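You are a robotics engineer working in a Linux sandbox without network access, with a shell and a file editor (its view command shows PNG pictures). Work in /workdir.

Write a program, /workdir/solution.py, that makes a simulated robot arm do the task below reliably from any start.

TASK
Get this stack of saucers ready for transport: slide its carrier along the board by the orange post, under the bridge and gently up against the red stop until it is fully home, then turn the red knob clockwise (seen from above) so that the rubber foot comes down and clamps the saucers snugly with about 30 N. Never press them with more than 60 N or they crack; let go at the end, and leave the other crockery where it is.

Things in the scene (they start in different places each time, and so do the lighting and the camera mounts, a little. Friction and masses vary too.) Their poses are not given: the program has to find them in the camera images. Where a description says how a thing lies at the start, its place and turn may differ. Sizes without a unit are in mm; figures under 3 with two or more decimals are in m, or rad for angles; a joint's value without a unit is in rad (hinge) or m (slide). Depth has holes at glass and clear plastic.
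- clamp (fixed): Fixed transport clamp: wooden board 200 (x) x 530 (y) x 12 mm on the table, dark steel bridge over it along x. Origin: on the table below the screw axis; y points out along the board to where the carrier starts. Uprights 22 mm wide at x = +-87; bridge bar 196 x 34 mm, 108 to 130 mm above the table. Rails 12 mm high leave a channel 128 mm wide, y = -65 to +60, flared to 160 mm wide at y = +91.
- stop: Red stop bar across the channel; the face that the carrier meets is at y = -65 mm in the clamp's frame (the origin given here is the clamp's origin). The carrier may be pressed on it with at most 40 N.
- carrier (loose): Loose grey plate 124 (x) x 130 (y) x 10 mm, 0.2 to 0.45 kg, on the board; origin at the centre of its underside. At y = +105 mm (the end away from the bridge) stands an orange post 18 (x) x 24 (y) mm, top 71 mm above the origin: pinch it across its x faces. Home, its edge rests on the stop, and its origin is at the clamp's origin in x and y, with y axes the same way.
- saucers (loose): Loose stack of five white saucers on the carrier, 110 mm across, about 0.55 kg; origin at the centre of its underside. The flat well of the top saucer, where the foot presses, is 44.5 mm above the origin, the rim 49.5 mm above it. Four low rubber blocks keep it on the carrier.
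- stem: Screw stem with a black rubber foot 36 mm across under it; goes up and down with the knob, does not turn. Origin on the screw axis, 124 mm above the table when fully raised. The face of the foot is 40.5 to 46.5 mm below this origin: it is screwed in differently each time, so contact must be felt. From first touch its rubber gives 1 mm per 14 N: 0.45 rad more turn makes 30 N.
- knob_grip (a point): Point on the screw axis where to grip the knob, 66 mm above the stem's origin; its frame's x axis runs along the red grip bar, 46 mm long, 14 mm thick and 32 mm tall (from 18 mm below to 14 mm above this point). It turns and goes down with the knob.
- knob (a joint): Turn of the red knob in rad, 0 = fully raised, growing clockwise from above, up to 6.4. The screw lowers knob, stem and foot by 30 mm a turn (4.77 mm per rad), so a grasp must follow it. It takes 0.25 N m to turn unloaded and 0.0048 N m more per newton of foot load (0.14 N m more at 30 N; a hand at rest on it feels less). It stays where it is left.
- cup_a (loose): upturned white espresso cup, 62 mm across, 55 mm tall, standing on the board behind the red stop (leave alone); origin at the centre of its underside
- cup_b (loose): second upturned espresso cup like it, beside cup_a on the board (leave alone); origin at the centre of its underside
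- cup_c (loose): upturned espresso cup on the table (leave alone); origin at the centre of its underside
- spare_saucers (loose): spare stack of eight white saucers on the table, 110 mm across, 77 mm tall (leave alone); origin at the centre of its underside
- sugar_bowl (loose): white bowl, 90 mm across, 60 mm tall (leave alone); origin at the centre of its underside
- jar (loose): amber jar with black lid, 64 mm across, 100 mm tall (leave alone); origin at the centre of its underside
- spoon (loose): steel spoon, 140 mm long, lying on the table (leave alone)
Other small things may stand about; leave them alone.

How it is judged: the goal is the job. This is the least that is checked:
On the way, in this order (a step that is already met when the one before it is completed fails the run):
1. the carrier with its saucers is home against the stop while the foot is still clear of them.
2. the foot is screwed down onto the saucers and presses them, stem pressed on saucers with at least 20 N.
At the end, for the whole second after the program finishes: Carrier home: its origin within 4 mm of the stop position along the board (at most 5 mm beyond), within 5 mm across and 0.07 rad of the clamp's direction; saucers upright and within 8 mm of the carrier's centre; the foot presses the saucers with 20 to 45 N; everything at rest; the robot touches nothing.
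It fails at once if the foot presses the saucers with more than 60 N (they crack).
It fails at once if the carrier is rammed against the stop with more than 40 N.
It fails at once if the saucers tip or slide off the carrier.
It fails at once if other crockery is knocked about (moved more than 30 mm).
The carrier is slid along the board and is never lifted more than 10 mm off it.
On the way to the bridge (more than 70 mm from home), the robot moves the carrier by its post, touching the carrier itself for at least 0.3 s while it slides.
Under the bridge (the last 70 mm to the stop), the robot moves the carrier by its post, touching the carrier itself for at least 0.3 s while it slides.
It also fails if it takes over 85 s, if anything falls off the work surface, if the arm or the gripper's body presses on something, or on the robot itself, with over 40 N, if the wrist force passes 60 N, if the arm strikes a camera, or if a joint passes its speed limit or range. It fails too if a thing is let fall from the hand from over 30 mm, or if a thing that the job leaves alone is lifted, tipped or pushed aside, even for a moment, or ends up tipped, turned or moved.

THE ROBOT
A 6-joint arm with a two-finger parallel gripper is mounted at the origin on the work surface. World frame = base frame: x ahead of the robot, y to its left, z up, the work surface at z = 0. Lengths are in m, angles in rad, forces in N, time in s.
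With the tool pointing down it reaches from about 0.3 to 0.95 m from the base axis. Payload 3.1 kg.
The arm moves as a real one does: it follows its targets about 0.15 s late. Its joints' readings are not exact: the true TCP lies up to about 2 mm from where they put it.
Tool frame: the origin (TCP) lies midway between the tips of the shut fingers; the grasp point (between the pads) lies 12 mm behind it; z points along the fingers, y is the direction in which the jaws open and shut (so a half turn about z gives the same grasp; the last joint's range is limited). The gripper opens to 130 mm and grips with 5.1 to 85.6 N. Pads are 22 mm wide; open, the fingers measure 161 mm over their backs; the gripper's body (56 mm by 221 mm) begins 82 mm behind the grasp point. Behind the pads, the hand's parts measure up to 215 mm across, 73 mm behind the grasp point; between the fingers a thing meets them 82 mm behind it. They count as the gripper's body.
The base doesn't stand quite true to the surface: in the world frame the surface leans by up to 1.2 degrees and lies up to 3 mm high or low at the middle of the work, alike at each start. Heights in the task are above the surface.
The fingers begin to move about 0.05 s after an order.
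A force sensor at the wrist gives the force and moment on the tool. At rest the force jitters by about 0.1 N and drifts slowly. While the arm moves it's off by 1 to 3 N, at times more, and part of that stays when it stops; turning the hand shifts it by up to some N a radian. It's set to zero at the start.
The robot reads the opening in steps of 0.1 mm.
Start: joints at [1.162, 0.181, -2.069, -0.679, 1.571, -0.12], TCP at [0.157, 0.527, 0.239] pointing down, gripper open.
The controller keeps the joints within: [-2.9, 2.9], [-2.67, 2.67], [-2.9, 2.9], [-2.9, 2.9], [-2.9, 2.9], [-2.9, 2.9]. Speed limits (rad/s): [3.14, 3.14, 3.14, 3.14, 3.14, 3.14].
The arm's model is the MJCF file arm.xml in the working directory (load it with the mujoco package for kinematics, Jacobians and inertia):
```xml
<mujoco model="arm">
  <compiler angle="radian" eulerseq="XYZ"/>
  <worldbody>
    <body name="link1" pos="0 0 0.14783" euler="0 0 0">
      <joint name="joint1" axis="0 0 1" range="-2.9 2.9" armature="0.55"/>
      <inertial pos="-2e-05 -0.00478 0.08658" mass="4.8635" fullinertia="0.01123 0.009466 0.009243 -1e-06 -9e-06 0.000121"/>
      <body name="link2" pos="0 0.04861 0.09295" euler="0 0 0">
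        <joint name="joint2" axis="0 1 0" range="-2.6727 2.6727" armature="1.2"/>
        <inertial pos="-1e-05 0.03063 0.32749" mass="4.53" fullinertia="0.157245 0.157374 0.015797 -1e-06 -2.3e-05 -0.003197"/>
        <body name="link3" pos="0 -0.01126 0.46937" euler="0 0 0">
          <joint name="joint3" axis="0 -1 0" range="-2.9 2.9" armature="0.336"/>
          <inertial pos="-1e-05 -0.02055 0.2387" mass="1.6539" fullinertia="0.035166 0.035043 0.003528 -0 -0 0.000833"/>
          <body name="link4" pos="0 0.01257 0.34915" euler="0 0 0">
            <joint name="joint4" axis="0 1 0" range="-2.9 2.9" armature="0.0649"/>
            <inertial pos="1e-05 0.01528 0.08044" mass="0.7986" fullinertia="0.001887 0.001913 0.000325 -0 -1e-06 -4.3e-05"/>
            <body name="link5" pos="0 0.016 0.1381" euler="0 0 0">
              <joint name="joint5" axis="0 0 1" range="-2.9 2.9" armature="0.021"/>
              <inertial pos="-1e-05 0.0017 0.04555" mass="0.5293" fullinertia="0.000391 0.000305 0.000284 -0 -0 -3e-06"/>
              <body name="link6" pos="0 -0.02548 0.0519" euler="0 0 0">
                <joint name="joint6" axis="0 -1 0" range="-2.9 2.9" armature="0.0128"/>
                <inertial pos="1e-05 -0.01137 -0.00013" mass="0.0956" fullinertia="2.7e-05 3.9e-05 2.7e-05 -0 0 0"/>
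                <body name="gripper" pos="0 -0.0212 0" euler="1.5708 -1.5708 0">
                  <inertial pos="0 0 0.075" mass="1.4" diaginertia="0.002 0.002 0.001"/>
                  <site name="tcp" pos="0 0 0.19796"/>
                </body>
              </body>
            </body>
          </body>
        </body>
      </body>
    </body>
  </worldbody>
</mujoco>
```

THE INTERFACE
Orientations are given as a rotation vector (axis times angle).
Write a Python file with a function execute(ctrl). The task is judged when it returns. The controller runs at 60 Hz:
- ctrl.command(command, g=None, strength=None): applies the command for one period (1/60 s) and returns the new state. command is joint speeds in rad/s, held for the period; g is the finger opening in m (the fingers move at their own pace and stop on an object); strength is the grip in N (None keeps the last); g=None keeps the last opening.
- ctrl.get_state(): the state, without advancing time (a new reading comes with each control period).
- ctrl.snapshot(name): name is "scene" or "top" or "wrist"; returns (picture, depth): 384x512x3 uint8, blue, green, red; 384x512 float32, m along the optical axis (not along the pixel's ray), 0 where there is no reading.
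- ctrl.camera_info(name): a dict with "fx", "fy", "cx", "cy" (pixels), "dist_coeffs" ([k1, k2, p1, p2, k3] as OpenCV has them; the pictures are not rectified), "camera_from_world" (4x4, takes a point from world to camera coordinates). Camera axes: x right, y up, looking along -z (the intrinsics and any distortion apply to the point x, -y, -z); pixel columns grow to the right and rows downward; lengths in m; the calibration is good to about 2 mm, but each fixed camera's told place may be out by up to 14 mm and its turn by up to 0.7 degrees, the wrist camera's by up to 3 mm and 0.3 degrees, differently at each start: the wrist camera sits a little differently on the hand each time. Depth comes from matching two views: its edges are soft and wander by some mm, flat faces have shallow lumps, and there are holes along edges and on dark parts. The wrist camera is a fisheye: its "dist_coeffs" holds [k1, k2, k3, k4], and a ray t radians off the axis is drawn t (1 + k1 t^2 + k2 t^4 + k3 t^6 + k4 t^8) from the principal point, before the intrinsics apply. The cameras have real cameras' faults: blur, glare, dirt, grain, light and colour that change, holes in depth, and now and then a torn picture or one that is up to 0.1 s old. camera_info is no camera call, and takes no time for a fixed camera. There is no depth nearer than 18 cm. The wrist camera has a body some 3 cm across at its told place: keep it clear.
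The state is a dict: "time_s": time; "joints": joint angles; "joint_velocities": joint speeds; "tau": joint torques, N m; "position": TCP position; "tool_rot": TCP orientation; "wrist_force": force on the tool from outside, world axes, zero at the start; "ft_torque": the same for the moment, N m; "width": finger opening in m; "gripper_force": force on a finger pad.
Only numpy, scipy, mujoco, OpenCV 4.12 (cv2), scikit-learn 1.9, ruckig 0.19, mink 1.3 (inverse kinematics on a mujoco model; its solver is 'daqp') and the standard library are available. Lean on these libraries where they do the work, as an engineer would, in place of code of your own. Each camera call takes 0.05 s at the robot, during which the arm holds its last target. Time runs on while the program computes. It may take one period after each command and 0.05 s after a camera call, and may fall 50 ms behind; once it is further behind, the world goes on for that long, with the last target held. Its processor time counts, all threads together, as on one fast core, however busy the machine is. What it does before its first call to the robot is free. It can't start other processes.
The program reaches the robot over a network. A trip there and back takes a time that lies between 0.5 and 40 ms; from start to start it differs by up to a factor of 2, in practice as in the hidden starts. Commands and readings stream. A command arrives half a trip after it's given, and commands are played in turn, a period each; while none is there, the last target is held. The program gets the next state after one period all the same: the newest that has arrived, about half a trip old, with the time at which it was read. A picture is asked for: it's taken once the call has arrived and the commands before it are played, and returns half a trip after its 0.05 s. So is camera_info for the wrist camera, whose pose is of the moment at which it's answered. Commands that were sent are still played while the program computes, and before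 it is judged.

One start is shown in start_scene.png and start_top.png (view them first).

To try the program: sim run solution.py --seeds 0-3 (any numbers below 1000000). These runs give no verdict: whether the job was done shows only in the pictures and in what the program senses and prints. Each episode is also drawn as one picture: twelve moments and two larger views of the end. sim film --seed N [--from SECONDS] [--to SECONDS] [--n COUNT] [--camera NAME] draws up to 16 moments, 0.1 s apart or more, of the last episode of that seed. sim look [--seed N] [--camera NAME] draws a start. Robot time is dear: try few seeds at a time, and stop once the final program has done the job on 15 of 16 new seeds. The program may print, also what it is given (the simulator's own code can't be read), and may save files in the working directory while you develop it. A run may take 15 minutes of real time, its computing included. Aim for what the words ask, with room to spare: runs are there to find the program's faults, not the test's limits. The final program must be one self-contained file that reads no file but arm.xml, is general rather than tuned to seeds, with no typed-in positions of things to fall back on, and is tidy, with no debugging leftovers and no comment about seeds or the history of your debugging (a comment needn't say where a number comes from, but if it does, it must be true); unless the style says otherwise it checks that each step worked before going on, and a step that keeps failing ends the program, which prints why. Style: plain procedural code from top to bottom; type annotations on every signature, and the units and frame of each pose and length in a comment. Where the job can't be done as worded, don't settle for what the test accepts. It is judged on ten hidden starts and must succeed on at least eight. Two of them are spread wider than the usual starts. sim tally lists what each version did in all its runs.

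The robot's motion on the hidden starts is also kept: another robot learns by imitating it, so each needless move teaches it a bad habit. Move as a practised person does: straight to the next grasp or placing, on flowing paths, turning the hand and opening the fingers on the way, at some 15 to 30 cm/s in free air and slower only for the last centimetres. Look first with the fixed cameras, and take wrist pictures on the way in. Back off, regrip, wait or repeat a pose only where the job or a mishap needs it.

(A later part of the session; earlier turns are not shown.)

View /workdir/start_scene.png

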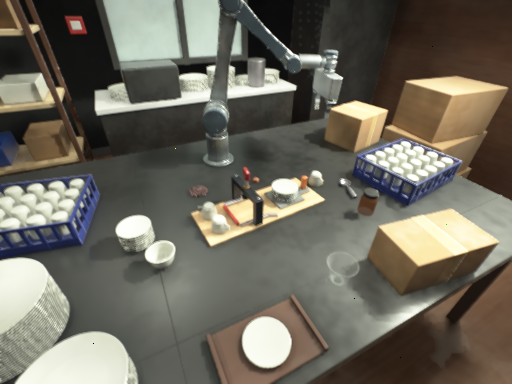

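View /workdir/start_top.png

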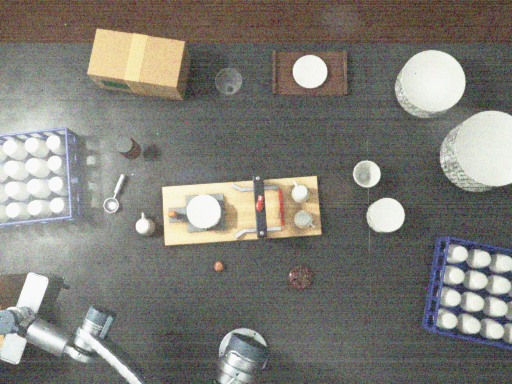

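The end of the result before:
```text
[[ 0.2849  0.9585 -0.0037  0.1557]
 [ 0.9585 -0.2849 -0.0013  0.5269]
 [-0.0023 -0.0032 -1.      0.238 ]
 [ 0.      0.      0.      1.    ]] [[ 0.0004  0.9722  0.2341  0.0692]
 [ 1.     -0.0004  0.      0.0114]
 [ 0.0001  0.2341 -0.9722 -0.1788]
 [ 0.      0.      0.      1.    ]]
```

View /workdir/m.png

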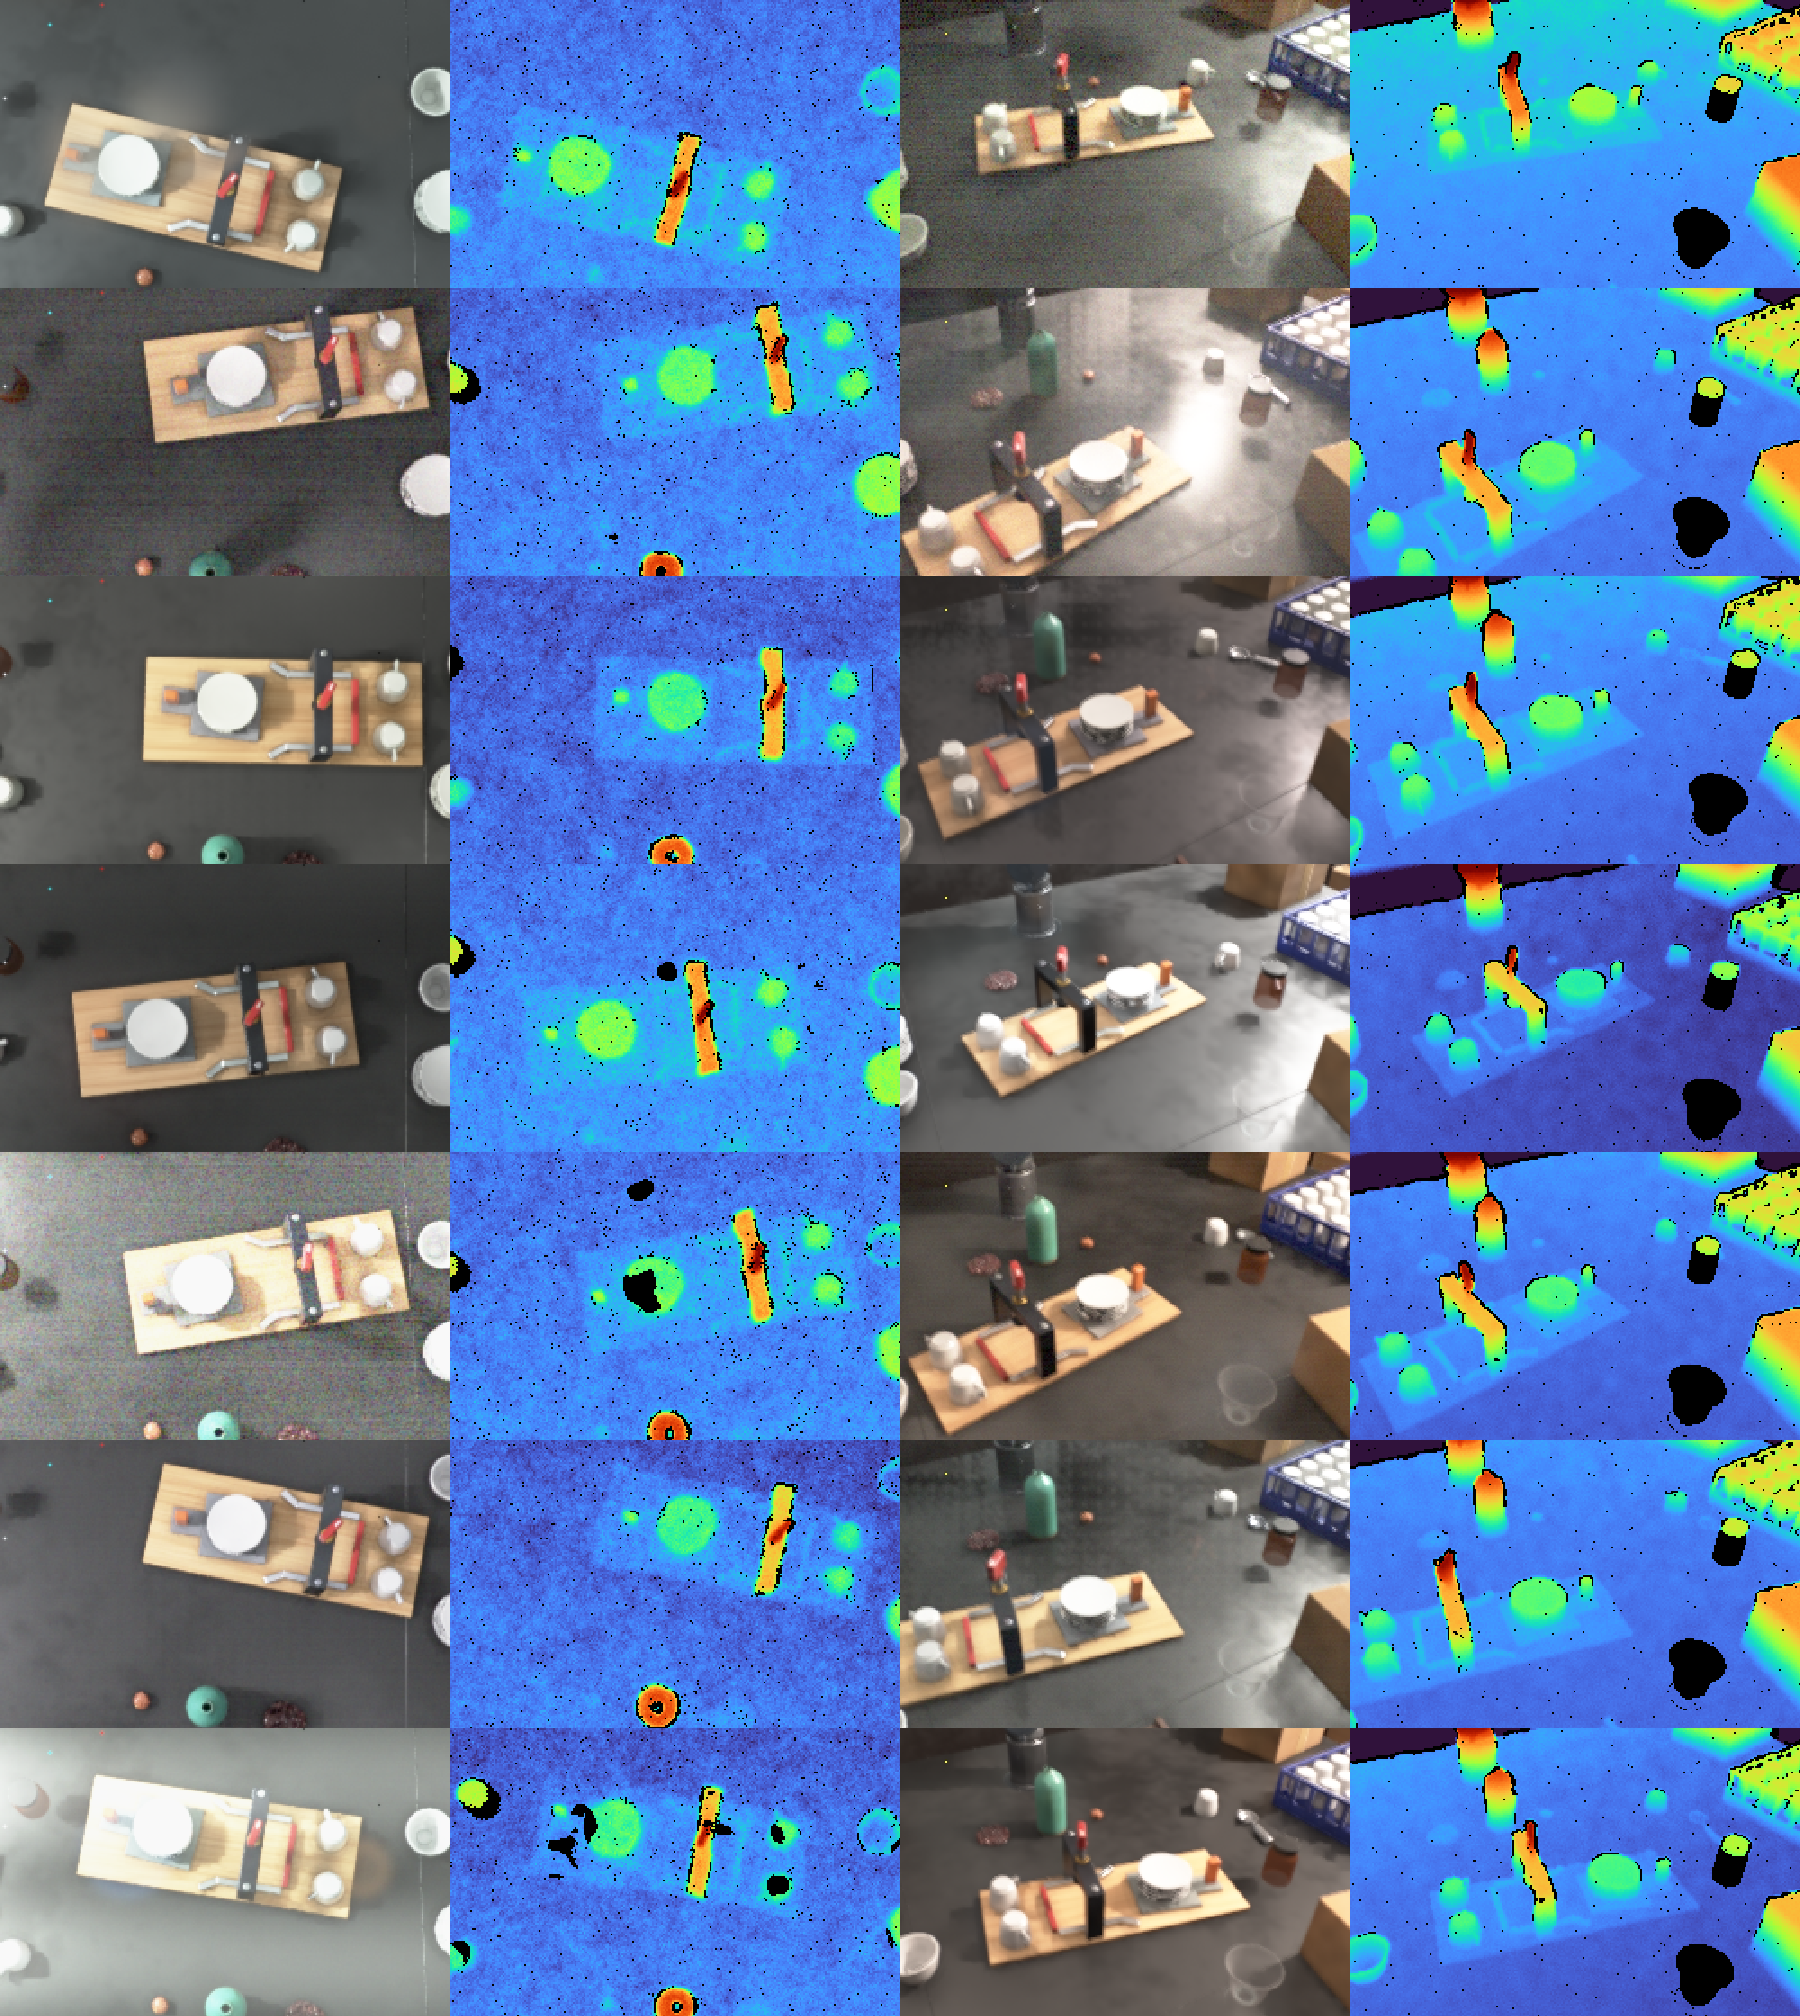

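```bash
cd /workdir; cat > per.py <<'E'
"""Slide the saucer carrier home under the clamp's bridge, then screw the foot down to about 30 N.

Units are m, rad, s, N and N m. "World" is the robot's base frame. A "height" is measured from the
table, a "yaw" anticlockwise (seen from above) from world x. A "plane" is the table as (a, b, c)
with world z = a x + b y + c. A "pose" is [x, y, z, yaw]: the TCP in the world frame and the yaw of
the tool's x axis, with the fingers pointing squarely at the table.
"""
from dataclasses import dataclass
from typing import Any

import cv2
import mujoco
import numpy as np
from scipy.interpolate import BPoly
from scipy.ndimage import map_coordinates
from scipy.spatial.transform import Rotation

Array = np.ndarray

# Heights above the table, m.
BOARD_TOP = 0.012
SAUCER_TOP = 0.069
POST_TOP = 0.083
BRIDGE_TOP = 0.130
KNOB_TOP = 0.204

# Sizes in the things' own frames, m.
BOARD_WIDTH = 0.200
BRIDGE_LENGTH = 0.196
BRIDGE_WIDTH = 0.034
SAUCER_RADIUS = 0.055
POST_OFFSET = 0.105  # from the carrier's origin along its y axis

# Top-view grid over the arm's reach: cell size and world xy of cell (0, 0), m.
CELL = 0.004
GRID_CORNER = np.array([0.15, -0.70])
GRID_SHAPE = (215, 350)


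class StepFailed(Exception):
    """A step did not work; the message says why."""


@dataclass
class View:
    """One picture, with its depth turned into points."""
    picture: Array
    info: dict[str, Any]
    plane: Array   # the table as this camera sees it
    points: Array  # n x 3, world, m
    height: Array  # of each point above the table, m


# ---------------------------------------------------------------- geometry

def heading(yaw: float) -> Array:
    """Unit vector in world xy at this yaw (rad)."""
    return np.array([np.cos(yaw), np.sin(yaw)])


def wrap(angle: float, period: float = 2 * np.pi) -> float:
    """The angle (rad) brought to within half a period of zero."""
    return (angle + period / 2) % period - period / 2


def normal(plane: Array) -> Array:
    """The table's upward unit normal, world axes."""
    up = np.array([-plane[0], -plane[1], 1.0])
    return up / np.linalg.norm(up)


def above(plane: Array, xy: Array, height: float) -> Array:
    """World points (m) with this world xy (m) at this height (m)."""
    z = xy @ plane[:2] + plane[2] + height
    return np.concatenate([xy, np.asarray(z)[..., None]], axis=-1)


# ---------------------------------------------------------------- seeing

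def lens(info: dict[str, Any]) -> tuple[Array, Array]:
    """OpenCV's camera matrix (pixels) and distortion coefficients."""
    matrix = np.array([[info["fx"], 0, info["cx"]], [0, info["fy"], info["cy"]], [0, 0, 1.0]])
    return matrix, np.asarray(info["dist_coeffs"], float)


def unproject(info: dict[str, Any], depth: Array) -> Array:
    """World points (n x 3, m) of the pixels that have a depth (m)."""
    rows, cols = np.nonzero(depth > 0)
    pixels = np.column_stack([cols, rows]).astype(float)[:, None]
    matrix, coeffs = lens(info)
    model = cv2.fisheye if len(coeffs) == 4 else cv2
    rays = model.undistortPoints(pixels, matrix, coeffs)[:, 0]
    local = np.column_stack([rays[:, 0], -rays[:, 1], -np.ones(len(rays))]) * depth[rows, cols, None]
    world_from_camera = np.linalg.inv(info["camera_from_world"])
    return local @ world_from_camera[:3, :3].T + world_from_camera[:3, 3]


def project(info: dict[str, Any], points: Array) -> Array:
    """Pixel columns and rows (n x 2) of world points (n x 3, m)."""
    camera_from_world = np.asarray(info["camera_from_world"])
    local = (points @ camera_from_world[:3, :3].T + camera_from_world[:3, 3]) * [1, -1, -1]
    matrix, coeffs = lens(info)
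    model = cv2.fisheye if len(coeffs) == 4 else cv2
    return model.projectPoints(local[:, None], np.zeros(3), np.zeros(3), matrix, coeffs)[0][:, 0]


def fit_table(points: Array) -> Array:
    """The plane near z = 0 on which most of the world points (m) lie."""
    sample = points[::23]
    sample = sample[(np.abs(sample[:, 2]) < 0.06) & (np.hypot(sample[:, 0], sample[:, 1]) < 1.1)]
    if len(sample) < 300:
        raise StepFailed("the table is not in the picture")
    terms = np.column_stack([sample[:, :2], np.ones(len(sample))])
    triples = np.random.default_rng(0).integers(len(sample), size=(120, 3))
    planes = (np.linalg.pinv(terms[triples]) @ sample[triples, 2:])[..., 0]
    plane = planes[np.argmax((np.abs(planes @ terms.T - sample[:, 2]) < 0.002).sum(axis=1))]
    for _ in range(4):
        near = np.abs(terms @ plane - sample[:, 2]) < 0.005
        plane = np.linalg.lstsq(terms[near], sample[near, 2], rcond=None)[0]
    return plane


def look(ctrl: Any, camera: str) -> View:
    """Take a picture and measure its points from the table."""
    picture, depth = ctrl.snapshot(camera)
    info = ctrl.camera_info(camera)
    if not depth.any():
        raise StepFailed(f"the {camera} camera gives no depth")
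    points = unproject(info, depth)
    plane = fit_table(points)
    return View(picture, info, plane, points, points[:, 2] - points[:, :2] @ plane[:2] - plane[2])


def layer(view: View, low: float, high: float) -> Array:
    """World xy (n x 2, m) of the points between two heights (m)."""
    return view.points[(view.height > low) & (view.height < high), :2]


def occupancy(xy: Array) -> Array:
    """Top-view grid that is 1 where these world xy points (m) lie."""
    cells = np.round((xy - GRID_CORNER) / CELL).astype(int)
    cells = cells[((cells >= 0) & (cells < GRID_SHAPE)).all(axis=1)]
    grid = np.zeros(GRID_SHAPE, np.float32)
    grid[cells[:, 0], cells[:, 1]] = 1
    return cv2.morphologyEx(grid, cv2.MORPH_CLOSE, np.ones((3, 3)))


def match(grid: Array, shape: Array, surround: Array) -> Array:
    """For each cell, how full a shape centred there is, less how full its surround is."""
    kernel = shape / shape.sum() - surround / surround.sum()
    return cv2.filter2D(grid, -1, kernel.astype(np.float32), borderType=cv2.BORDER_CONSTANT)


def long_axis(xy: Array) -> float:
    """Yaw (rad, up to a half turn) along which world xy points (m) spread most."""
    axis = np.linalg.eigh(np.cov(xy.T))[1][:, 1]
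    return float(np.arctan2(axis[1], axis[0]))


def find_bridge(view: View) -> tuple[Array, float]:
    """Centre (world xy, m) and yaw (rad, up to a half turn) of the bridge bar."""
    xy = layer(view, BRIDGE_TOP - 0.02, KNOB_TOP + 0.02)
    grid = occupancy(xy)
    x, y = np.mgrid[-32:33, -32:33] * CELL
    best, centre, yaw = 0.0, np.zeros(2), 0.0
    for trial in np.arange(0, np.pi, np.pi / 30):
        outside = np.maximum(np.abs(x * np.cos(trial) + y * np.sin(trial)) - BRIDGE_LENGTH / 2,
                             np.abs(y * np.cos(trial) - x * np.sin(trial)) - BRIDGE_WIDTH / 2)
        _, score, _, cell = cv2.minMaxLoc(match(grid, outside < 0, (outside > 0.004) & (outside < 0.024)))
        if score > best:
            best, centre, yaw = score, GRID_CORNER + CELL * np.array(cell[::-1]), trial
    if best < 0.65:
        raise StepFailed("the clamp's bridge is not in the picture")
    for _ in range(2):
        bar = xy[(np.abs((xy - centre) @ heading(yaw)) < BRIDGE_LENGTH / 2 + 0.012)
                 & (np.abs((xy - centre) @ heading(yaw + np.pi / 2)) < BRIDGE_WIDTH / 2 + 0.012)]
        yaw = long_axis(bar)
        centre = box_centre(bar, yaw)
    return centre, yaw


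def box_centre(xy: Array, yaw: float) -> Array:
    """Centre (world xy, m) of the rectangle at this yaw (rad) that world xy points (m) fill."""
    axes = np.array([heading(yaw), heading(yaw + np.pi / 2)])
    return np.percentile(xy @ axes.T, [3, 97], axis=0).mean(axis=0) @ axes


def find_saucers(view: View, bridge: Array, bridge_yaw: float) -> Array:
    """Centre (world xy, m) of the stack on the board, given the bridge (world xy, m; rad)."""
    xy = layer(view, SAUCER_TOP - 0.018, SAUCER_TOP + 0.018)
    outside = np.hypot(*np.mgrid[-20:21, -20:21] * CELL) - SAUCER_RADIUS
    scores = match(occupancy(xy), (outside < 0) & (outside > -0.02), (outside > 0.002) & (outside < 0.02))
    offsets = GRID_CORNER + CELL * np.moveaxis(np.indices(GRID_SHAPE), 0, -1) - bridge
    on_board = (np.abs(offsets @ heading(bridge_yaw)) < 0.06) & (np.linalg.norm(offsets, axis=-1) < 0.26)
    _, score, _, cell = cv2.minMaxLoc(scores * on_board)
    if score < 0.5:
        raise StepFailed("the saucers are not on the board")
    centre = GRID_CORNER + CELL * np.array(cell[::-1])
    stack = xy[np.linalg.norm(xy - centre, axis=1) < SAUCER_RADIUS + 0.012]
    rim = cv2.convexHull(stack.astype(np.float32))[:, 0]
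    return least_squares(rim_errors, [*centre, SAUCER_RADIUS], args=(rim,), loss="cauchy", f_scale=0.001).x[:2]


def rim_errors(circle: Array, rim: Array) -> Array:
    """Distances (m) of world xy points from a circle given as world x, y and radius (m)."""
    return np.linalg.norm(rim - circle[:2], axis=1) - circle[2]


def find_top(view: View, name: str, guess: Array, reach: float, height: float, size: float) -> Array:
    """World points (m) on the top of a small free-standing thing.

    It is about this high (m), at most size (m) across and within reach (m) of guess (world xy, m).
    """
    points = view.points[np.abs(view.height - height) < 0.025]
    points = points[np.linalg.norm(points[:, :2] - guess, axis=1) < reach + 2 * size]
    span = int((reach + 2 * size) / CELL) + 2
    cells = tuple((np.round((points[:, :2] - guess) / CELL).astype(int) + span).T)
    grid = np.zeros((2 * span + 1, 2 * span + 1), np.uint8)
    grid[cells] = 1
    labels = cv2.connectedComponents(cv2.dilate(grid, np.ones((2, 2))))[1][cells]
    best = points[:0]
    for label in np.unique(labels):
        blob = points[labels == label]
        centre, radius = cv2.minEnclosingCircle(blob[:, :2].astype(np.float32))
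        if len(blob) > len(best) and 0.3 * size < 2 * radius < size + 0.02 and np.linalg.norm(centre - guess) < reach:
            best = blob
    if len(best) < 8:
        raise StepFailed(f"the {name} is not in the picture")
    return best


def fit_board(view: View, point: Array, yaw: float, span: tuple[float, float]) -> tuple[Array, float, float]:
    """Refine the board's centre line (a world xy point on it, m; its yaw, rad) from its long edges.

    The stretch that is used runs from span[0] to span[1] (m) along the line from the point.
    """
    along = np.linspace(*span, 40)
    across = np.arange(-0.02, 0.0201, 0.0005)
    forward, left = heading(yaw), heading(yaw + np.pi / 2)
    red = cv2.GaussianBlur(view.picture[..., 2].astype(np.float32), (0, 0), 0.7)
    edges = []
    for side in (-1, 1):
        xy = point + along[:, None, None] * forward + side * (BOARD_WIDTH / 2 + across)[:, None] * left
        pixels = project(view.info, above(view.plane, xy.reshape(-1, 2), BOARD_TOP))
        profiles = map_coordinates(red, pixels.T[::-1], order=1, mode="nearest").reshape(xy.shape[:2])
        fall = -gaussian_filter1d(profiles, 3, axis=1, order=1, mode="nearest")
        edges.append(side * across[fall.argmax(axis=1)])
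    lines = np.array([siegelslopes(edge, along) for edge in edges])
    slope, shift = lines.mean(axis=0)
    return point + shift * left, yaw + slope, lines[1]-lines[0]
from scipy.ndimage import gaussian_filter1d
from scipy.stats import siegelslopes
from scipy.optimize import least_squares
E
cat > t1.py <<'E'
import pickle,time
from per import *
np.set_printoptions(precision=4,suppress=True,linewidth=220)
class C:
    def __init__(s,d,k): s.d=d;s.k=k
    def snapshot(s,n): return s.d[n][1][s.k]
    def camera_info(s,n): return s.d[n][0]
for s in range(12):
    d=pickle.load(open(f'data/fix{s}.pkl','rb'))
    print(s,'wristplane',look(C(d,0),'wrist').plane)
    for n,k in (('top',0),('top',1),('scene',0)):
      try:
        t=time.process_time()
        v=look(C(d,k),n); b,y=find_bridge(v); sc=find_saucers(v,b,y)
        yo=y+np.pi/2
        if (sc-b)@heading(yo)<0: yo+=np.pi
        b2,y2,q=fit_board(v,b,yo,(-.15,.3))
        p=find_top(v,'post',sc+.105*heading(y2),.04,POST_TOP,.03); pc=box_centre(p[:,:2],y2)
        kn=find_top(v,'knob',b,.02,KNOB_TOP,.048)
        A=np.array([heading(y2-np.pi/2),heading(y2)])
        ky=wrap(long_axis(kn[:,:2]),np.pi)
        print(f'  {n:5}',v.plane,b,'yaw %.3f d%.3f'%(wrap(y2-np.pi/2),y2-yo),(A@(b-b2))[:1],q,'sau',A@(sc-b2),'post',A@(pc-sc),len(p),'knob %.2f q6 %.2f'%(wrap(ky-y2+np.pi/2,np.pi),np.arctan2(b[1],b[0])-np.arcsin(.066/np.hypot(*b))-ky-np.pi),len(kn),'%.2f'%(time.process_time()-t))
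      except StepFailed as e: print('  ',n,e)
E
OMP_NUM_THREADS=1 python t1.py
```

```text
0 wristplane [-0.0235  0.0015  0.013 ]
  top   [-0.022  -0.0016  0.0212] [ 0.4434 -0.0659] yaw -0.250 d0.006 [0.0023] [-0.0005 -0.    ] sau [0.0083 0.1879] post [-0.0084  0.1048] 36 knob -0.31 q6 -2.88 46 0.22
  top   [-0.0222  0.0007  0.0206] [ 0.4426 -0.0644] yaw -0.250 d0.021 [0.0011] [-0.002   0.0002] sau [0.0096 0.1859] post [-0.0106  0.1061] 30 knob -0.37 q6 -2.82 54 0.19
   scene the saucers are not on the board
1 wristplane [-0.0207  0.0005  0.0132]
   top the saucers are not on the board
  top   [-0.0216  0.0084  0.0085] [0.4299 0.0301] yaw 0.225 d0.006 [0.0014] [-0.0001  0.0008] sau [-0.0025  0.1799] post [0.0018 0.1027] 37 knob -0.41 q6 -3.04 43 0.20
  scene [-0.018   0.0027  0.008 ] [0.454  0.0092] yaw 0.235 d0.015 [0.0041] [0.0143 0.0122] sau [-0.0112  0.1811] post [0.0068 0.1002] 25 knob -0.48 q6 -3.03 34 0.18
2 wristplane [-0.0172  0.0005  0.012 ]
  top   [-0.0135  0.0003  0.0231] [ 0.6133 -0.0599] yaw -0.209 d0.034 [-0.002] [-0.0007  0.0007] sau [0.0035 0.1815] post [0.0073 0.1034] 38 knob -0.45 q6 -2.69 46 0.18
  top   [-0.016   0.0002  0.0243] [ 0.6148 -0.0614] yaw -0.210 d0.012 [-0.0001] [-0.0009  0.0005] sau [0.0048 0.1825] post [0.0061 0.1055] 31 knob -0.42 q6 -2.72 49 0.17
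   scene the saucers are not on the board
3 wristplane [-0.0219  0.0008  0.0144]
  top   [-0.0206 -0.0101  0.0215] [ 0.578  -0.1881] yaw 0.040 d0.005 [-0.0014] [ 0.0022 -0.0002] sau [-0.0037  0.1714] post [0.0027 0.1028] 36 knob -0.39 q6 -3.21 37 0.17
  top   [-0.0216 -0.0097  0.0216] [ 0.5791 -0.1877] yaw 0.040 d0.003 [-0.0003] [ 0.0016 -0.0001] sau [-0.004   0.1697] post [0.001  0.1025] 33 knob -0.51 q6 -3.10 33 0.19
  scene [-0.0161 -0.006   0.0039] [ 0.5902 -0.1752] yaw 0.059 d0.011 [0.0083] [0.028 0.004] sau [-0.0113  0.1752] post [0.0123 0.1043] 38 knob -0.49 q6 -3.10 45 0.18
4 wristplane [-0.0207 -0.0002  0.0116]
  top   [-0.0212  0.0016  0.0071] [ 0.6412 -0.1417] yaw -0.220 d0.006 [0.0037] [ 0. -0.] sau [0.0041 0.1754] post [0.0085 0.0994] 31 knob -0.44 q6 -2.80 44 0.19
  top   [-0.0191  0.0007  0.0059] [ 0.6404 -0.142 ] yaw -0.219 d0.000 [0.0027] [ 0.     -0.0005] sau [0.0047 0.1741] post [0.0085 0.1011] 34 knob -0.40 q6 -2.85 40 0.20
   scene the saucers are not on the board
5 wristplane [-0.0189  0.0015  0.0117]
  top   [-0.0198 -0.0001  0.0008] [0.4312 0.0204] yaw -0.117 d0.003 [0.0014] [0.0004 0.0011] sau [-0.0048  0.1709] post [0.0087 0.109 ] 25 knob -0.13 q6 -3.00 49 0.20
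  top   [-0.0199 -0.0017  0.0001] [0.4325 0.0223] yaw -0.117 d-0.006 [0.0025] [0.0008 0.0012] sau [-0.0062  0.1711] post [0.0099 0.1061] 31 knob -0.17 q6 -2.96 45 0.20
  scene [-0.0244 -0.0081  0.0177] [0.4392 0.0118] yaw -0.088 d0.003 [0.0029] [0.0314 0.0045] sau [-0.0106  0.1735] post [0.0145 0.0999] 23 knob -0.38 q6 -2.79 17 0.19
6 wristplane [-0.0211  0.0005  0.0144]
  top   [-0.017  -0.0098  0.0161] [ 0.6597 -0.2466] yaw 0.142 d-0.027 [0.0003] [-0.0001  0.0007] sau [0.0011 0.1602] post [-0.0048  0.1065] 36 knob -0.51 q6 -3.22 34 0.17
  top   [-0.0177 -0.0092  0.0167] [ 0.6607 -0.2473] yaw 0.142 d-0.014 [0.0012] [0.     0.0007] sau [0.0017 0.1616] post [-0.0063  0.1063] 38 knob -0.44 q6 -3.29 35 0.17
  scene [-0.0139  0.0009  0.0161] [ 0.6791 -0.2417] yaw 0.148 d0.012 [0.0085] [0.0023 0.002 ] sau [-0.0024  0.1635] post [-0.0075  0.103 ] 48 knob -0.60 q6 -3.12 55 0.19
7 wristplane [-0.0192 -0.0021  0.0149]
  top   [-0.0085 -0.0034  0.0059] [ 0.5586 -0.2116] yaw 0.009 d-0.006 [-0.0018] [-0.0017  0.0012] sau [0.0087 0.1749] post [0.0051 0.1005] 42 knob -0.53 q6 -3.10 42 0.18
  top   [-0.0093 -0.0039  0.005 ] [ 0.5603 -0.212 ] yaw 0.009 d-0.005 [-0.0002] [-0.0014  0.0013] sau [0.0087 0.1734] post [0.0075 0.1041] 40 knob -0.56 q6 -3.06 40 0.18
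  scene [-0.0257  0.0011  0.0221] [ 0.5577 -0.2031] yaw 0.009 d0.003 [0.0092] [0.0193 0.0007] sau [-0.0006  0.1809] post [0.017  0.0978] 44 knob -0.44 q6 -3.17 49 0.20
8 wristplane [-0.0169  0.      0.0133]
  top   [-0.0193 -0.0049  0.0219] [ 0.5022 -0.1253] yaw 0.140 d-0.004 [0.0027] [ 0.0001 -0.0002] sau [0.0067 0.1749] post [0.002  0.1014] 29 knob -0.61 q6 -3.04 30 0.18
  top   [-0.0183 -0.0055  0.0215] [ 0.5021 -0.1255] yaw 0.140 d0.007 [0.0028] [ 0.0007 -0.0004] sau [0.0086 0.1729] post [0.0026 0.1045] 33 knob -0.60 q6 -3.05 33 0.18
   scene the knob is not in the picture
9 wristplane [-0.0174  0.0042  0.0116]
  top   [-0.019  -0.0026  0.019 ] [ 0.5873 -0.1944] yaw 0.134 d-0.010 [0.0007] [0.0041 0.0011] sau [0.0038 0.1858] post [-0.0046  0.1016] 33 knob -0.33 q6 -3.37 52 0.17
  top   [-0.0155 -0.0033  0.0183] [ 0.5874 -0.1951] yaw 0.134 d-0.013 [0.0009] [0.0036 0.0007] sau [0.0036 0.185 ] post [-0.0064  0.1036] 34 knob -0.38 q6 -3.32 39 0.20
  scene [-0.0151  0.0072  0.0097] [ 0.5733 -0.1958] yaw 0.156 d0.007 [0.0048] [0.0411 0.0032] sau [0.0008 0.1938] post [-0.0032  0.099 ] 33 knob -0.34 q6 -3.39 49 0.18
10 wristplane [-0.0214  0.0022  0.0109]
  top   [-0.0232  0.0079  0.0132] [ 0.5851 -0.2382] yaw -0.180 d0.004 [-0.0006] [-0.0001  0.0006] sau [0.0016 0.1652] post [-0.0074  0.1059] 38 knob -0.51 q6 -2.94 45 0.18
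  top   [-0.0224  0.0074  0.0127] [ 0.5846 -0.239 ] yaw -0.180 d0.018 [-0.001] [0.0001 0.0008] sau [0.0012 0.1651] post [-0.0048  0.1041] 30 knob -0.57 q6 -2.89 35 0.18
   scene the saucers are not on the board
11 wristplane [-0.0155 -0.0007  0.0118]
  top   [-0.0261 -0.0024  0.0157] [ 0.561  -0.0928] yaw -0.168 d-0.007 [0.0013] [0.0067 0.0012] sau [0.008  0.1747] post [0.0163 0.1043] 29 knob -0.28 q6 -2.97 29 0.18
  top   [-0.026  -0.0024  0.0164] [ 0.56  -0.093] yaw -0.163 d0.002 [0.0009] [0.0049 0.0008] sau [0.0094 0.1743] post [0.0127 0.1032] 26 knob -0.23 q6 -3.03 43 0.19
  scene [-0.0245 -0.0048  0.0131] [ 0.5776 -0.1039] yaw -0.153 d-0.011 [0.0081] [0.0221 0.0053] sau [0.0064 0.1773] post [0.0133 0.1052] 44 knob -0.22 q6 -3.06 41 0.18
```

```bash
cd /workdir; cat > t2.py <<'E'
exec(open('t1.py').read().split('for s in')[0])
rows=[]
for s,n,k in ((1,'top',0),(1,'top',1),(0,'scene',0),(10,'scene',0)):
    d=pickle.load(open(f'data/fix{s}.pkl','rb'))
    v=look(C(d,k),n); dep=d[n][1][k][1]
    H=np.zeros(dep.shape);H[dep>0]=v.height
    h=cv2.applyColorMap(np.clip((H+.03)/.24*255,0,255).astype(np.uint8),cv2.COLORMAP_TURBO); h[dep==0]=0
    o=cv2.resize(occupancy(layer(v,.051,.087)),(625,384),interpolation=0)
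    print(find_bridge(v))
    rows.append(np.hstack([v.picture,h,np.dstack([o*255]*3).astype(np.uint8)]))
cv2.imwrite('m.png',np.vstack(rows))
m=(np.linalg.norm(v.points[:,:2]-[.28,-.05],axis=1)<.1); print(v.height[m].max(), v.points[m][v.height[m].argmax()])
E
python t2.py
```

View /workdir/m.png

```text
(array([ 0.644 , -0.6796]), -3.1335370879525324)
(array([0.4299, 0.0301]), -2.9224977409845923)
(array([ 0.6706, -0.6892]), 3.0663082212233896)
(array([ 0.6743, -0.6804]), 3.1057743403702753)
0.16779348249143985 [ 0.2956 -0.0245  0.1762]
```

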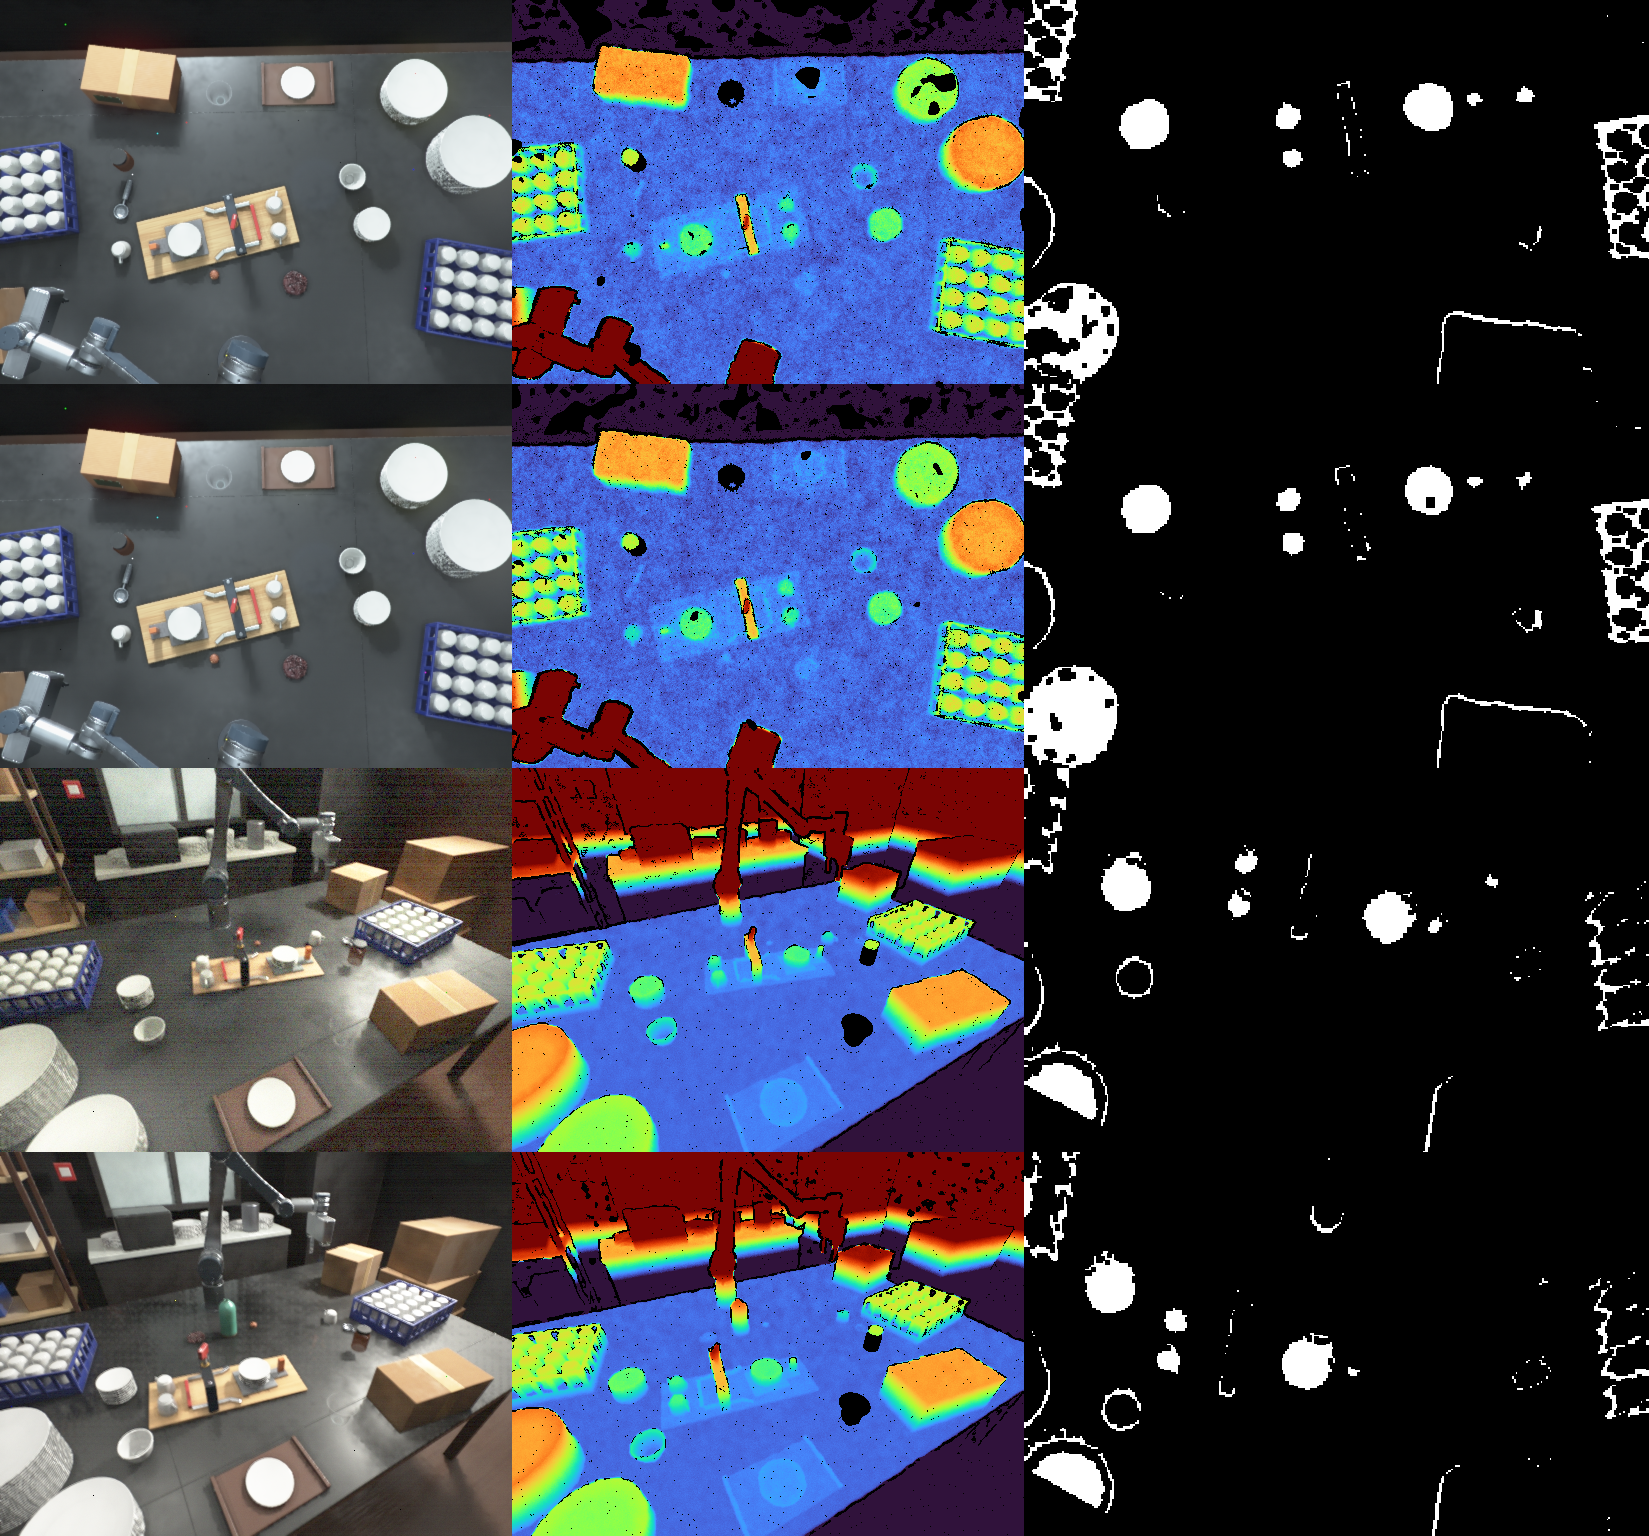

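```bash
cd /workdir; python - <<'E'
s=open('per.py').read()
s=s[:s.index('from scipy.ndimage import gaussian_filter1d')]
s=s.replace('from scipy.ndimage import map_coordinates\nfrom scipy.spatial.transform import Rotation\n','from scipy.ndimage import gaussian_filter1d, map_coordinates\nfrom scipy.optimize import least_squares\nfrom scipy.spatial.transform import Rotation\nfrom scipy.stats import siegelslopes\n')
s=s.replace('BORDER_CONSTANT','BORDER_REPLICATE')
s=s.replace('''def look(ctrl: Any, camera: str) -> View:
    """Take a picture and measure its points from the table."""
    picture, depth = ctrl.snapshot(camera)
    info = ctrl.camera_info(camera)
''','''def look(ctrl: Any, camera: str, frames: int = 1) -> View:
    """Take the median of some pictures and measure its points from the table."""
    pictures, depths = zip(*(ctrl.snapshot(camera) for _ in range(frames)))
    info = ctrl.camera_info(camera)
    picture, depth = pictures[0], depths[0]
    if frames > 1:
        picture = np.median(pictures, axis=0)
        depth = np.ma.median(np.ma.masked_equal(depths, 0), axis=0).filled(0)
''')
s=s.replace('-> tuple[Array, float, float]:\n    """Refine','-> tuple[Array, float]:\n    """Refine')
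s=s.replace('''    slope, shift = lines.mean(axis=0)
    return point + shift * left, yaw + slope, lines[1]-lines[0]
''','''    print('DBG edges', lines[1]-lines[0])
    slope, shift = lines.mean(axis=0)
    return point + shift * left, yaw + slope
''')
s+='''

# ---------------------------------------------------------------- moving

DT = 1 / 60
WRIST_LIMIT = 2.86
LEAD = 0.030 / (2 * np.pi)

@dataclass
class Arm:
    ctrl: Any
    model: mujoco.MjModel
    data: mujoco.MjData
    joints: Array
    pose: Array
    state: dict[str, Any]


def tool_rotation(pose: Array) -> Rotation:
    return Rotation.from_euler("zyx", pose[3:]) * Rotation.from_rotvec([np.pi, 0, 0])


def measured_pose(state):
    angles = (Rotation.from_rotvec(state["tool_rot"]) * Rotation.from_rotvec([np.pi, 0, 0])).as_euler("zyx")
    return np.concatenate([state["position"], angles])


def pose_at(plane, xy, height, yaw):
    return np.concatenate([above(plane, xy, height), [yaw, -plane[0], plane[1]]])


def solve_joints(arm, pose):
    joints, goal, jacobian = arm.joints.copy(), tool_rotation(pose).as_matrix(), np.zeros((6, 6))
    for _ in range(60):
        arm.data.qpos[:] = joints
        mujoco.mj_kinematics(arm.model, arm.data)
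        mujoco.mj_comPos(arm.model, arm.data)
        tcp = arm.data.site("tcp")
        turn = Rotation.from_matrix(goal @ tcp.xmat.reshape(3, 3).T).as_rotvec()
        error = np.concatenate([pose[:3] - tcp.xpos, turn])
        if np.abs(error).max() < 2e-6:
            return joints
        mujoco.mj_jacSite(arm.model, arm.data, jacobian[:3], jacobian[3:], tcp.id)
        change = np.linalg.solve(jacobian, error)
        joints += change * min(1.0, 0.3 / np.abs(change).max())
    raise StepFailed("the place is out of the arm's reach")


def step(arm, pose, opening=None, strength=None):
    joints = solve_joints(arm, pose)
    speeds = np.clip((joints - arm.joints) / DT, -2.8, 2.8)
    arm.state = arm.ctrl.command(speeds, opening, strength)
    arm.joints, arm.pose = arm.joints + speeds * DT, pose.copy()


def glide(arm, waypoints, speed, opening=None):
    curve = BPoly(np.array([arm.pose, *waypoints])[:, None], [0, 1])
    knots = np.linspace(0, 1, 400)
    steps = np.diff(curve(knots), axis=0)
    cost = np.hypot(np.linalg.norm(steps[:, :3], axis=1) / speed, steps[:, 3] / 2.2)
    cost = np.concatenate([[0], np.cumsum(cost)])
    ramp = np.hanning(27)
    rates = np.convolve(np.ones(int(cost[-1] / DT) + 1), ramp)
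    for pose in curve(np.interp(np.cumsum(rates) / rates.sum() * cost[-1], cost, knots)):
        step(arm, pose, opening)


def dead(v, band):
    return v - np.clip(v, -band, band)


def execute(ctrl: Any) -> None:
    np.set_printoptions(precision=4,suppress=True,linewidth=200)
    model = mujoco.MjModel.from_xml_path("arm.xml")
    state = ctrl.get_state()
    arm = Arm(ctrl, model, mujoco.MjData(model), np.array(state["joints"]), measured_pose(state), state)
    v = look(ctrl, "top", 3)
    b, y = find_bridge(v); sc = find_saucers(v, b, y)
    yo = wrap(y + np.pi / 2)
    if (sc - b) @ heading(yo) < 0: yo = wrap(yo + np.pi)
    b, yo = fit_board(v, b, yo, (-.15, .3))
    post = box_centre(find_top(v, 'post', sc + .105 * heading(yo), .04, POST_TOP, .03)[:, :2], yo)
    ky = long_axis(find_top(v, 'knob', b, .02, KNOB_TOP, .048)[:, :2])
    cy = np.arctan2(*(post - sc)[::-1])
    print('top', b, yo, post, cy, ky, v.plane)
    hover = pose_at(v.plane, post, .135, cy)
    via = hover.copy(); via[2] += .09
    glide(arm, [via, hover], .3, .08)
    w = look(ctrl, 'wrist')
    p = find_top(w, 'post', post, .05, POST_TOP, .03)
    p2 = box_centre(p[:, :2], cy)
    b1 = b + p2 - post
    b2, y2 = fit_board(w, b1, yo, (.19, .31))
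    print('wrist', p2, p2 - post, b2 - b1, y2 - yo, w.plane, len(p))
    plane = w.plane
    glide(arm, [pose_at(plane, p2, .10, cy), pose_at(plane, p2, .055, cy)], .15, .045)
    for _ in range(6): step(arm, arm.pose)
    f0 = arm.state['wrist_force'].copy()
    for _ in range(40): step(arm, arm.pose, 0.0, 40)
    print('grip', arm.state['width'], arm.state['wrist_force'] - f0)
    out = heading(yo); side = heading(yo + np.pi / 2)
    start = arm.pose.copy()
    home = pose_at(plane, b1 + POST_OFFSET * out, .055, yo)
    L = (start - home)[:2] @ out
    d = np.array([*out, out @ plane[:2], 0, 0, 0])
    err = start - (home + L * d)
    s = 0; vel = 0; off = np.zeros(6); fr = []
    while s < L + .015:
        vel = min(vel + .3 * DT, .12, np.sqrt(.008 ** 2 + 2 * .15 * max(L - .008 - s, 0)))
        s += vel * DT
        u = min(s / .05, 1)
        f = arm.state['wrist_force'] - f0
        off[:2] += side * dead(f[:2] @ side, 3) * .0005 * DT
        off[2] += dead(f[2], 3) * .0005 * DT
        step(arm, home + (L - s) * d + err * (1 - u * u * (3 - 2 * u)) + off)
        push = f[:2] @ out
        if s > .03: fr.append(push)
        if push > 22 or (s > L - .015 and push > np.median(fr) + 6): break
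    print('stop', L - s, push, np.median(fr), off)
    for _ in range(20): step(arm, arm.pose)
    print('held', arm.state['wrist_force'] - f0)
    axis = arm.state['position'][:2] - POST_OFFSET * out + normal(plane)[:2] * .15
    for _ in range(20): step(arm, arm.pose, .06)
    ky = yo + wrap(ky - yo, np.pi)
    q6 = solve_joints(arm, pose_at(plane, axis, .2, ky))[5]
    q6g = wrap(q6 + 2.0, np.pi) - 2.0
    ky += q6 - q6g
    gy = ky - max(0, -WRIST_LIMIT - q6g)
    print('q6', q6g)
    hover = pose_at(plane, axis, .235, gy)
    v1 = arm.pose.copy(); v1[2] += .12
    v2 = arm.pose.copy(); v2[2] = hover[2] + .03
    v3 = hover.copy(); v3[2] += .03; v3[:2] += .04 * out
    glide(arm, [v1, v2, v3, hover], .3, .07)
    w = look(ctrl, 'wrist')
    p = find_top(w, 'knob', axis, .02, KNOB_TOP+.012, .048)
    k2 = ky + wrap(long_axis(p[:, :2]) - ky, np.pi)
    a2 = box_centre(p[:, :2], k2)
    print('knob', a2 - axis, k2 - ky, np.median(p[:, 2]) - above(plane, a2, 0)[2], len(p), w.plane)
    gy = min(k2, arm.pose[3] + arm.joints[5] + WRIST_LIMIT)
    glide(arm, [pose_at(plane, a2, .21, gy), pose_at(plane, a2, .177, gy)], .15, .05)
    for _ in range(6): step(arm, arm.pose)
    f0 = arm.state['wrist_force'].copy(); t0 = arm.state['ft_torque'].copy()
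    up = normal(plane)
    for i in range(50):
        pose = arm.pose.copy()
        pose[:3] += dead(arm.state['wrist_force'] - f0, 1.0) * .0004 * DT
        step(arm, pose, 0.0, float(np.interp(i, [20, 45], [15, 60])))
    print('grip', arm.state['width'], arm.state['wrist_force'] - f0)
    om = 0; T = []; A = []; a0 = arm.joints[5]
    while arm.joints[5] < WRIST_LIMIT:
        om = min(om + 2 * DT, .6)
        pose = arm.pose.copy()
        pose[3] -= om * DT
        pose[:3] += dead(arm.state['wrist_force'] - f0, 1.0) * .0004 * DT - up * LEAD * om * DT
        step(arm, pose)
        T.append((arm.state['ft_torque'] - t0) @ up)
        if len(T) > 120 and np.mean(T[-6:]) > np.median(T[-120:-50]) + .11: break
    print('turned', arm.joints[5] - a0)
    for _ in range(40): step(arm, arm.pose)
    for _ in range(25): step(arm, arm.pose, .06)
    p = arm.pose.copy(); p[2] += .06
    glide(arm, [p], .2)
    look(ctrl, 'wrist')
'''
open('solution.py','w').write(s)
E
cat > wrap.txt <<'E'


_execute = execute
class _Rec:
    def __init__(s,c): s.c=c; s.log=[]; s.pics=[]; s.infos=[]
    def get_state(s): return s.c.get_state()
    def command(s,v,g=None,strength=None):
        st=s.c.command(v,g,strength); s.log.append((np.array(v),g,strength,st)); return st
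    def snapshot(s,n):
        r=s.c.snapshot(n); s.pics.append((n,len(s.log),r)); return r
    def camera_info(s,n):
        r=s.c.camera_info(n); s.infos.append((n,len(s.log),r)); return r
def execute(ctrl):
    import pickle
    np.set_printoptions(precision=4,suppress=True,linewidth=200)
    r=_Rec(ctrl)
    try: _execute(r)
    finally:
        k=int(abs(ctrl.camera_info('top')['camera_from_world'][0][3])*1e7)
        print('KEY',k)
        pickle.dump(dict(log=r.log,pics=r.pics,infos=r.infos),open(f'data/key_{k}.pkl','wb'))
E
cat > go.sh <<'E'
#!/bin/bash
cat solution.py wrap.txt > rec.py
sim run rec.py --seeds $1 | tee out.txt
python - <<'P'
import re,os
for l in open('out.txt'):
    m=re.match(r'seed (\d+)',l)
    if m: s=m[1]
    m=re.search(r'KEY (\d+)',l)
    if m: os.rename(f'data/key_{m[1]}.pkl',f'data/run{s}.pkl')
P
E
chmod +x go.sh; ./go.sh 0; python -c "import matplotlib; print('mpl')"
```

```text
seed 0: ran (20.62 s, 0.27 s of it while the program computed)
  peaks (forces smoothed over 0.04 s; joint_speed as a share of its limit): {'wrist_N': 21.72, 'joint_speed': 0.69}
  printed:
    DBG edges [-0.0015  0.0001]
    top [ 0.4414 -0.0649] 1.3209069982630506 [0.5128 0.2185] 1.40695081684766 2.5383167157005477 [-0.0222  0.0001  0.0204]
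    DBG edges [ 0.0159 -0.0047]
    wrist [0.5094 0.2158] [-0.0034 -0.0027] [ 0.0027 -0.0007] 0.019151785714285774 [-0.0211  0.0008  0.011 ] 376
    grip 0.018029 [-1.6865  1.862   3.233 ]
    stop -0.0015110125834201515 7.549856362364024 1.2407550627881498 [0.     0.     0.0006 0.     0.     0.    ]
    held [ 0.4482 10.5929  0.7281]
    q6 -2.8345196041372756
    knob [-0.0022 -0.0073] 0.008253669664871843 0.20236599642603892 665 [-0.0168 -0.0058  0.0088]
    grip 0.013794 [2.7082 6.7723 6.6093]
    turned 3.2110136717502193
    KEY 530891
seed 0 drawn, picture: /workdir/pics/film_13_0.png
1 run
Traceback (most recent call last):
  File "<string>", line 1, in <module>
    import matplotlib; print('mpl')
    ^^^^^^^^^^^^^^^^^
ModuleNotFoundError: No module named 'matplotlib'
```

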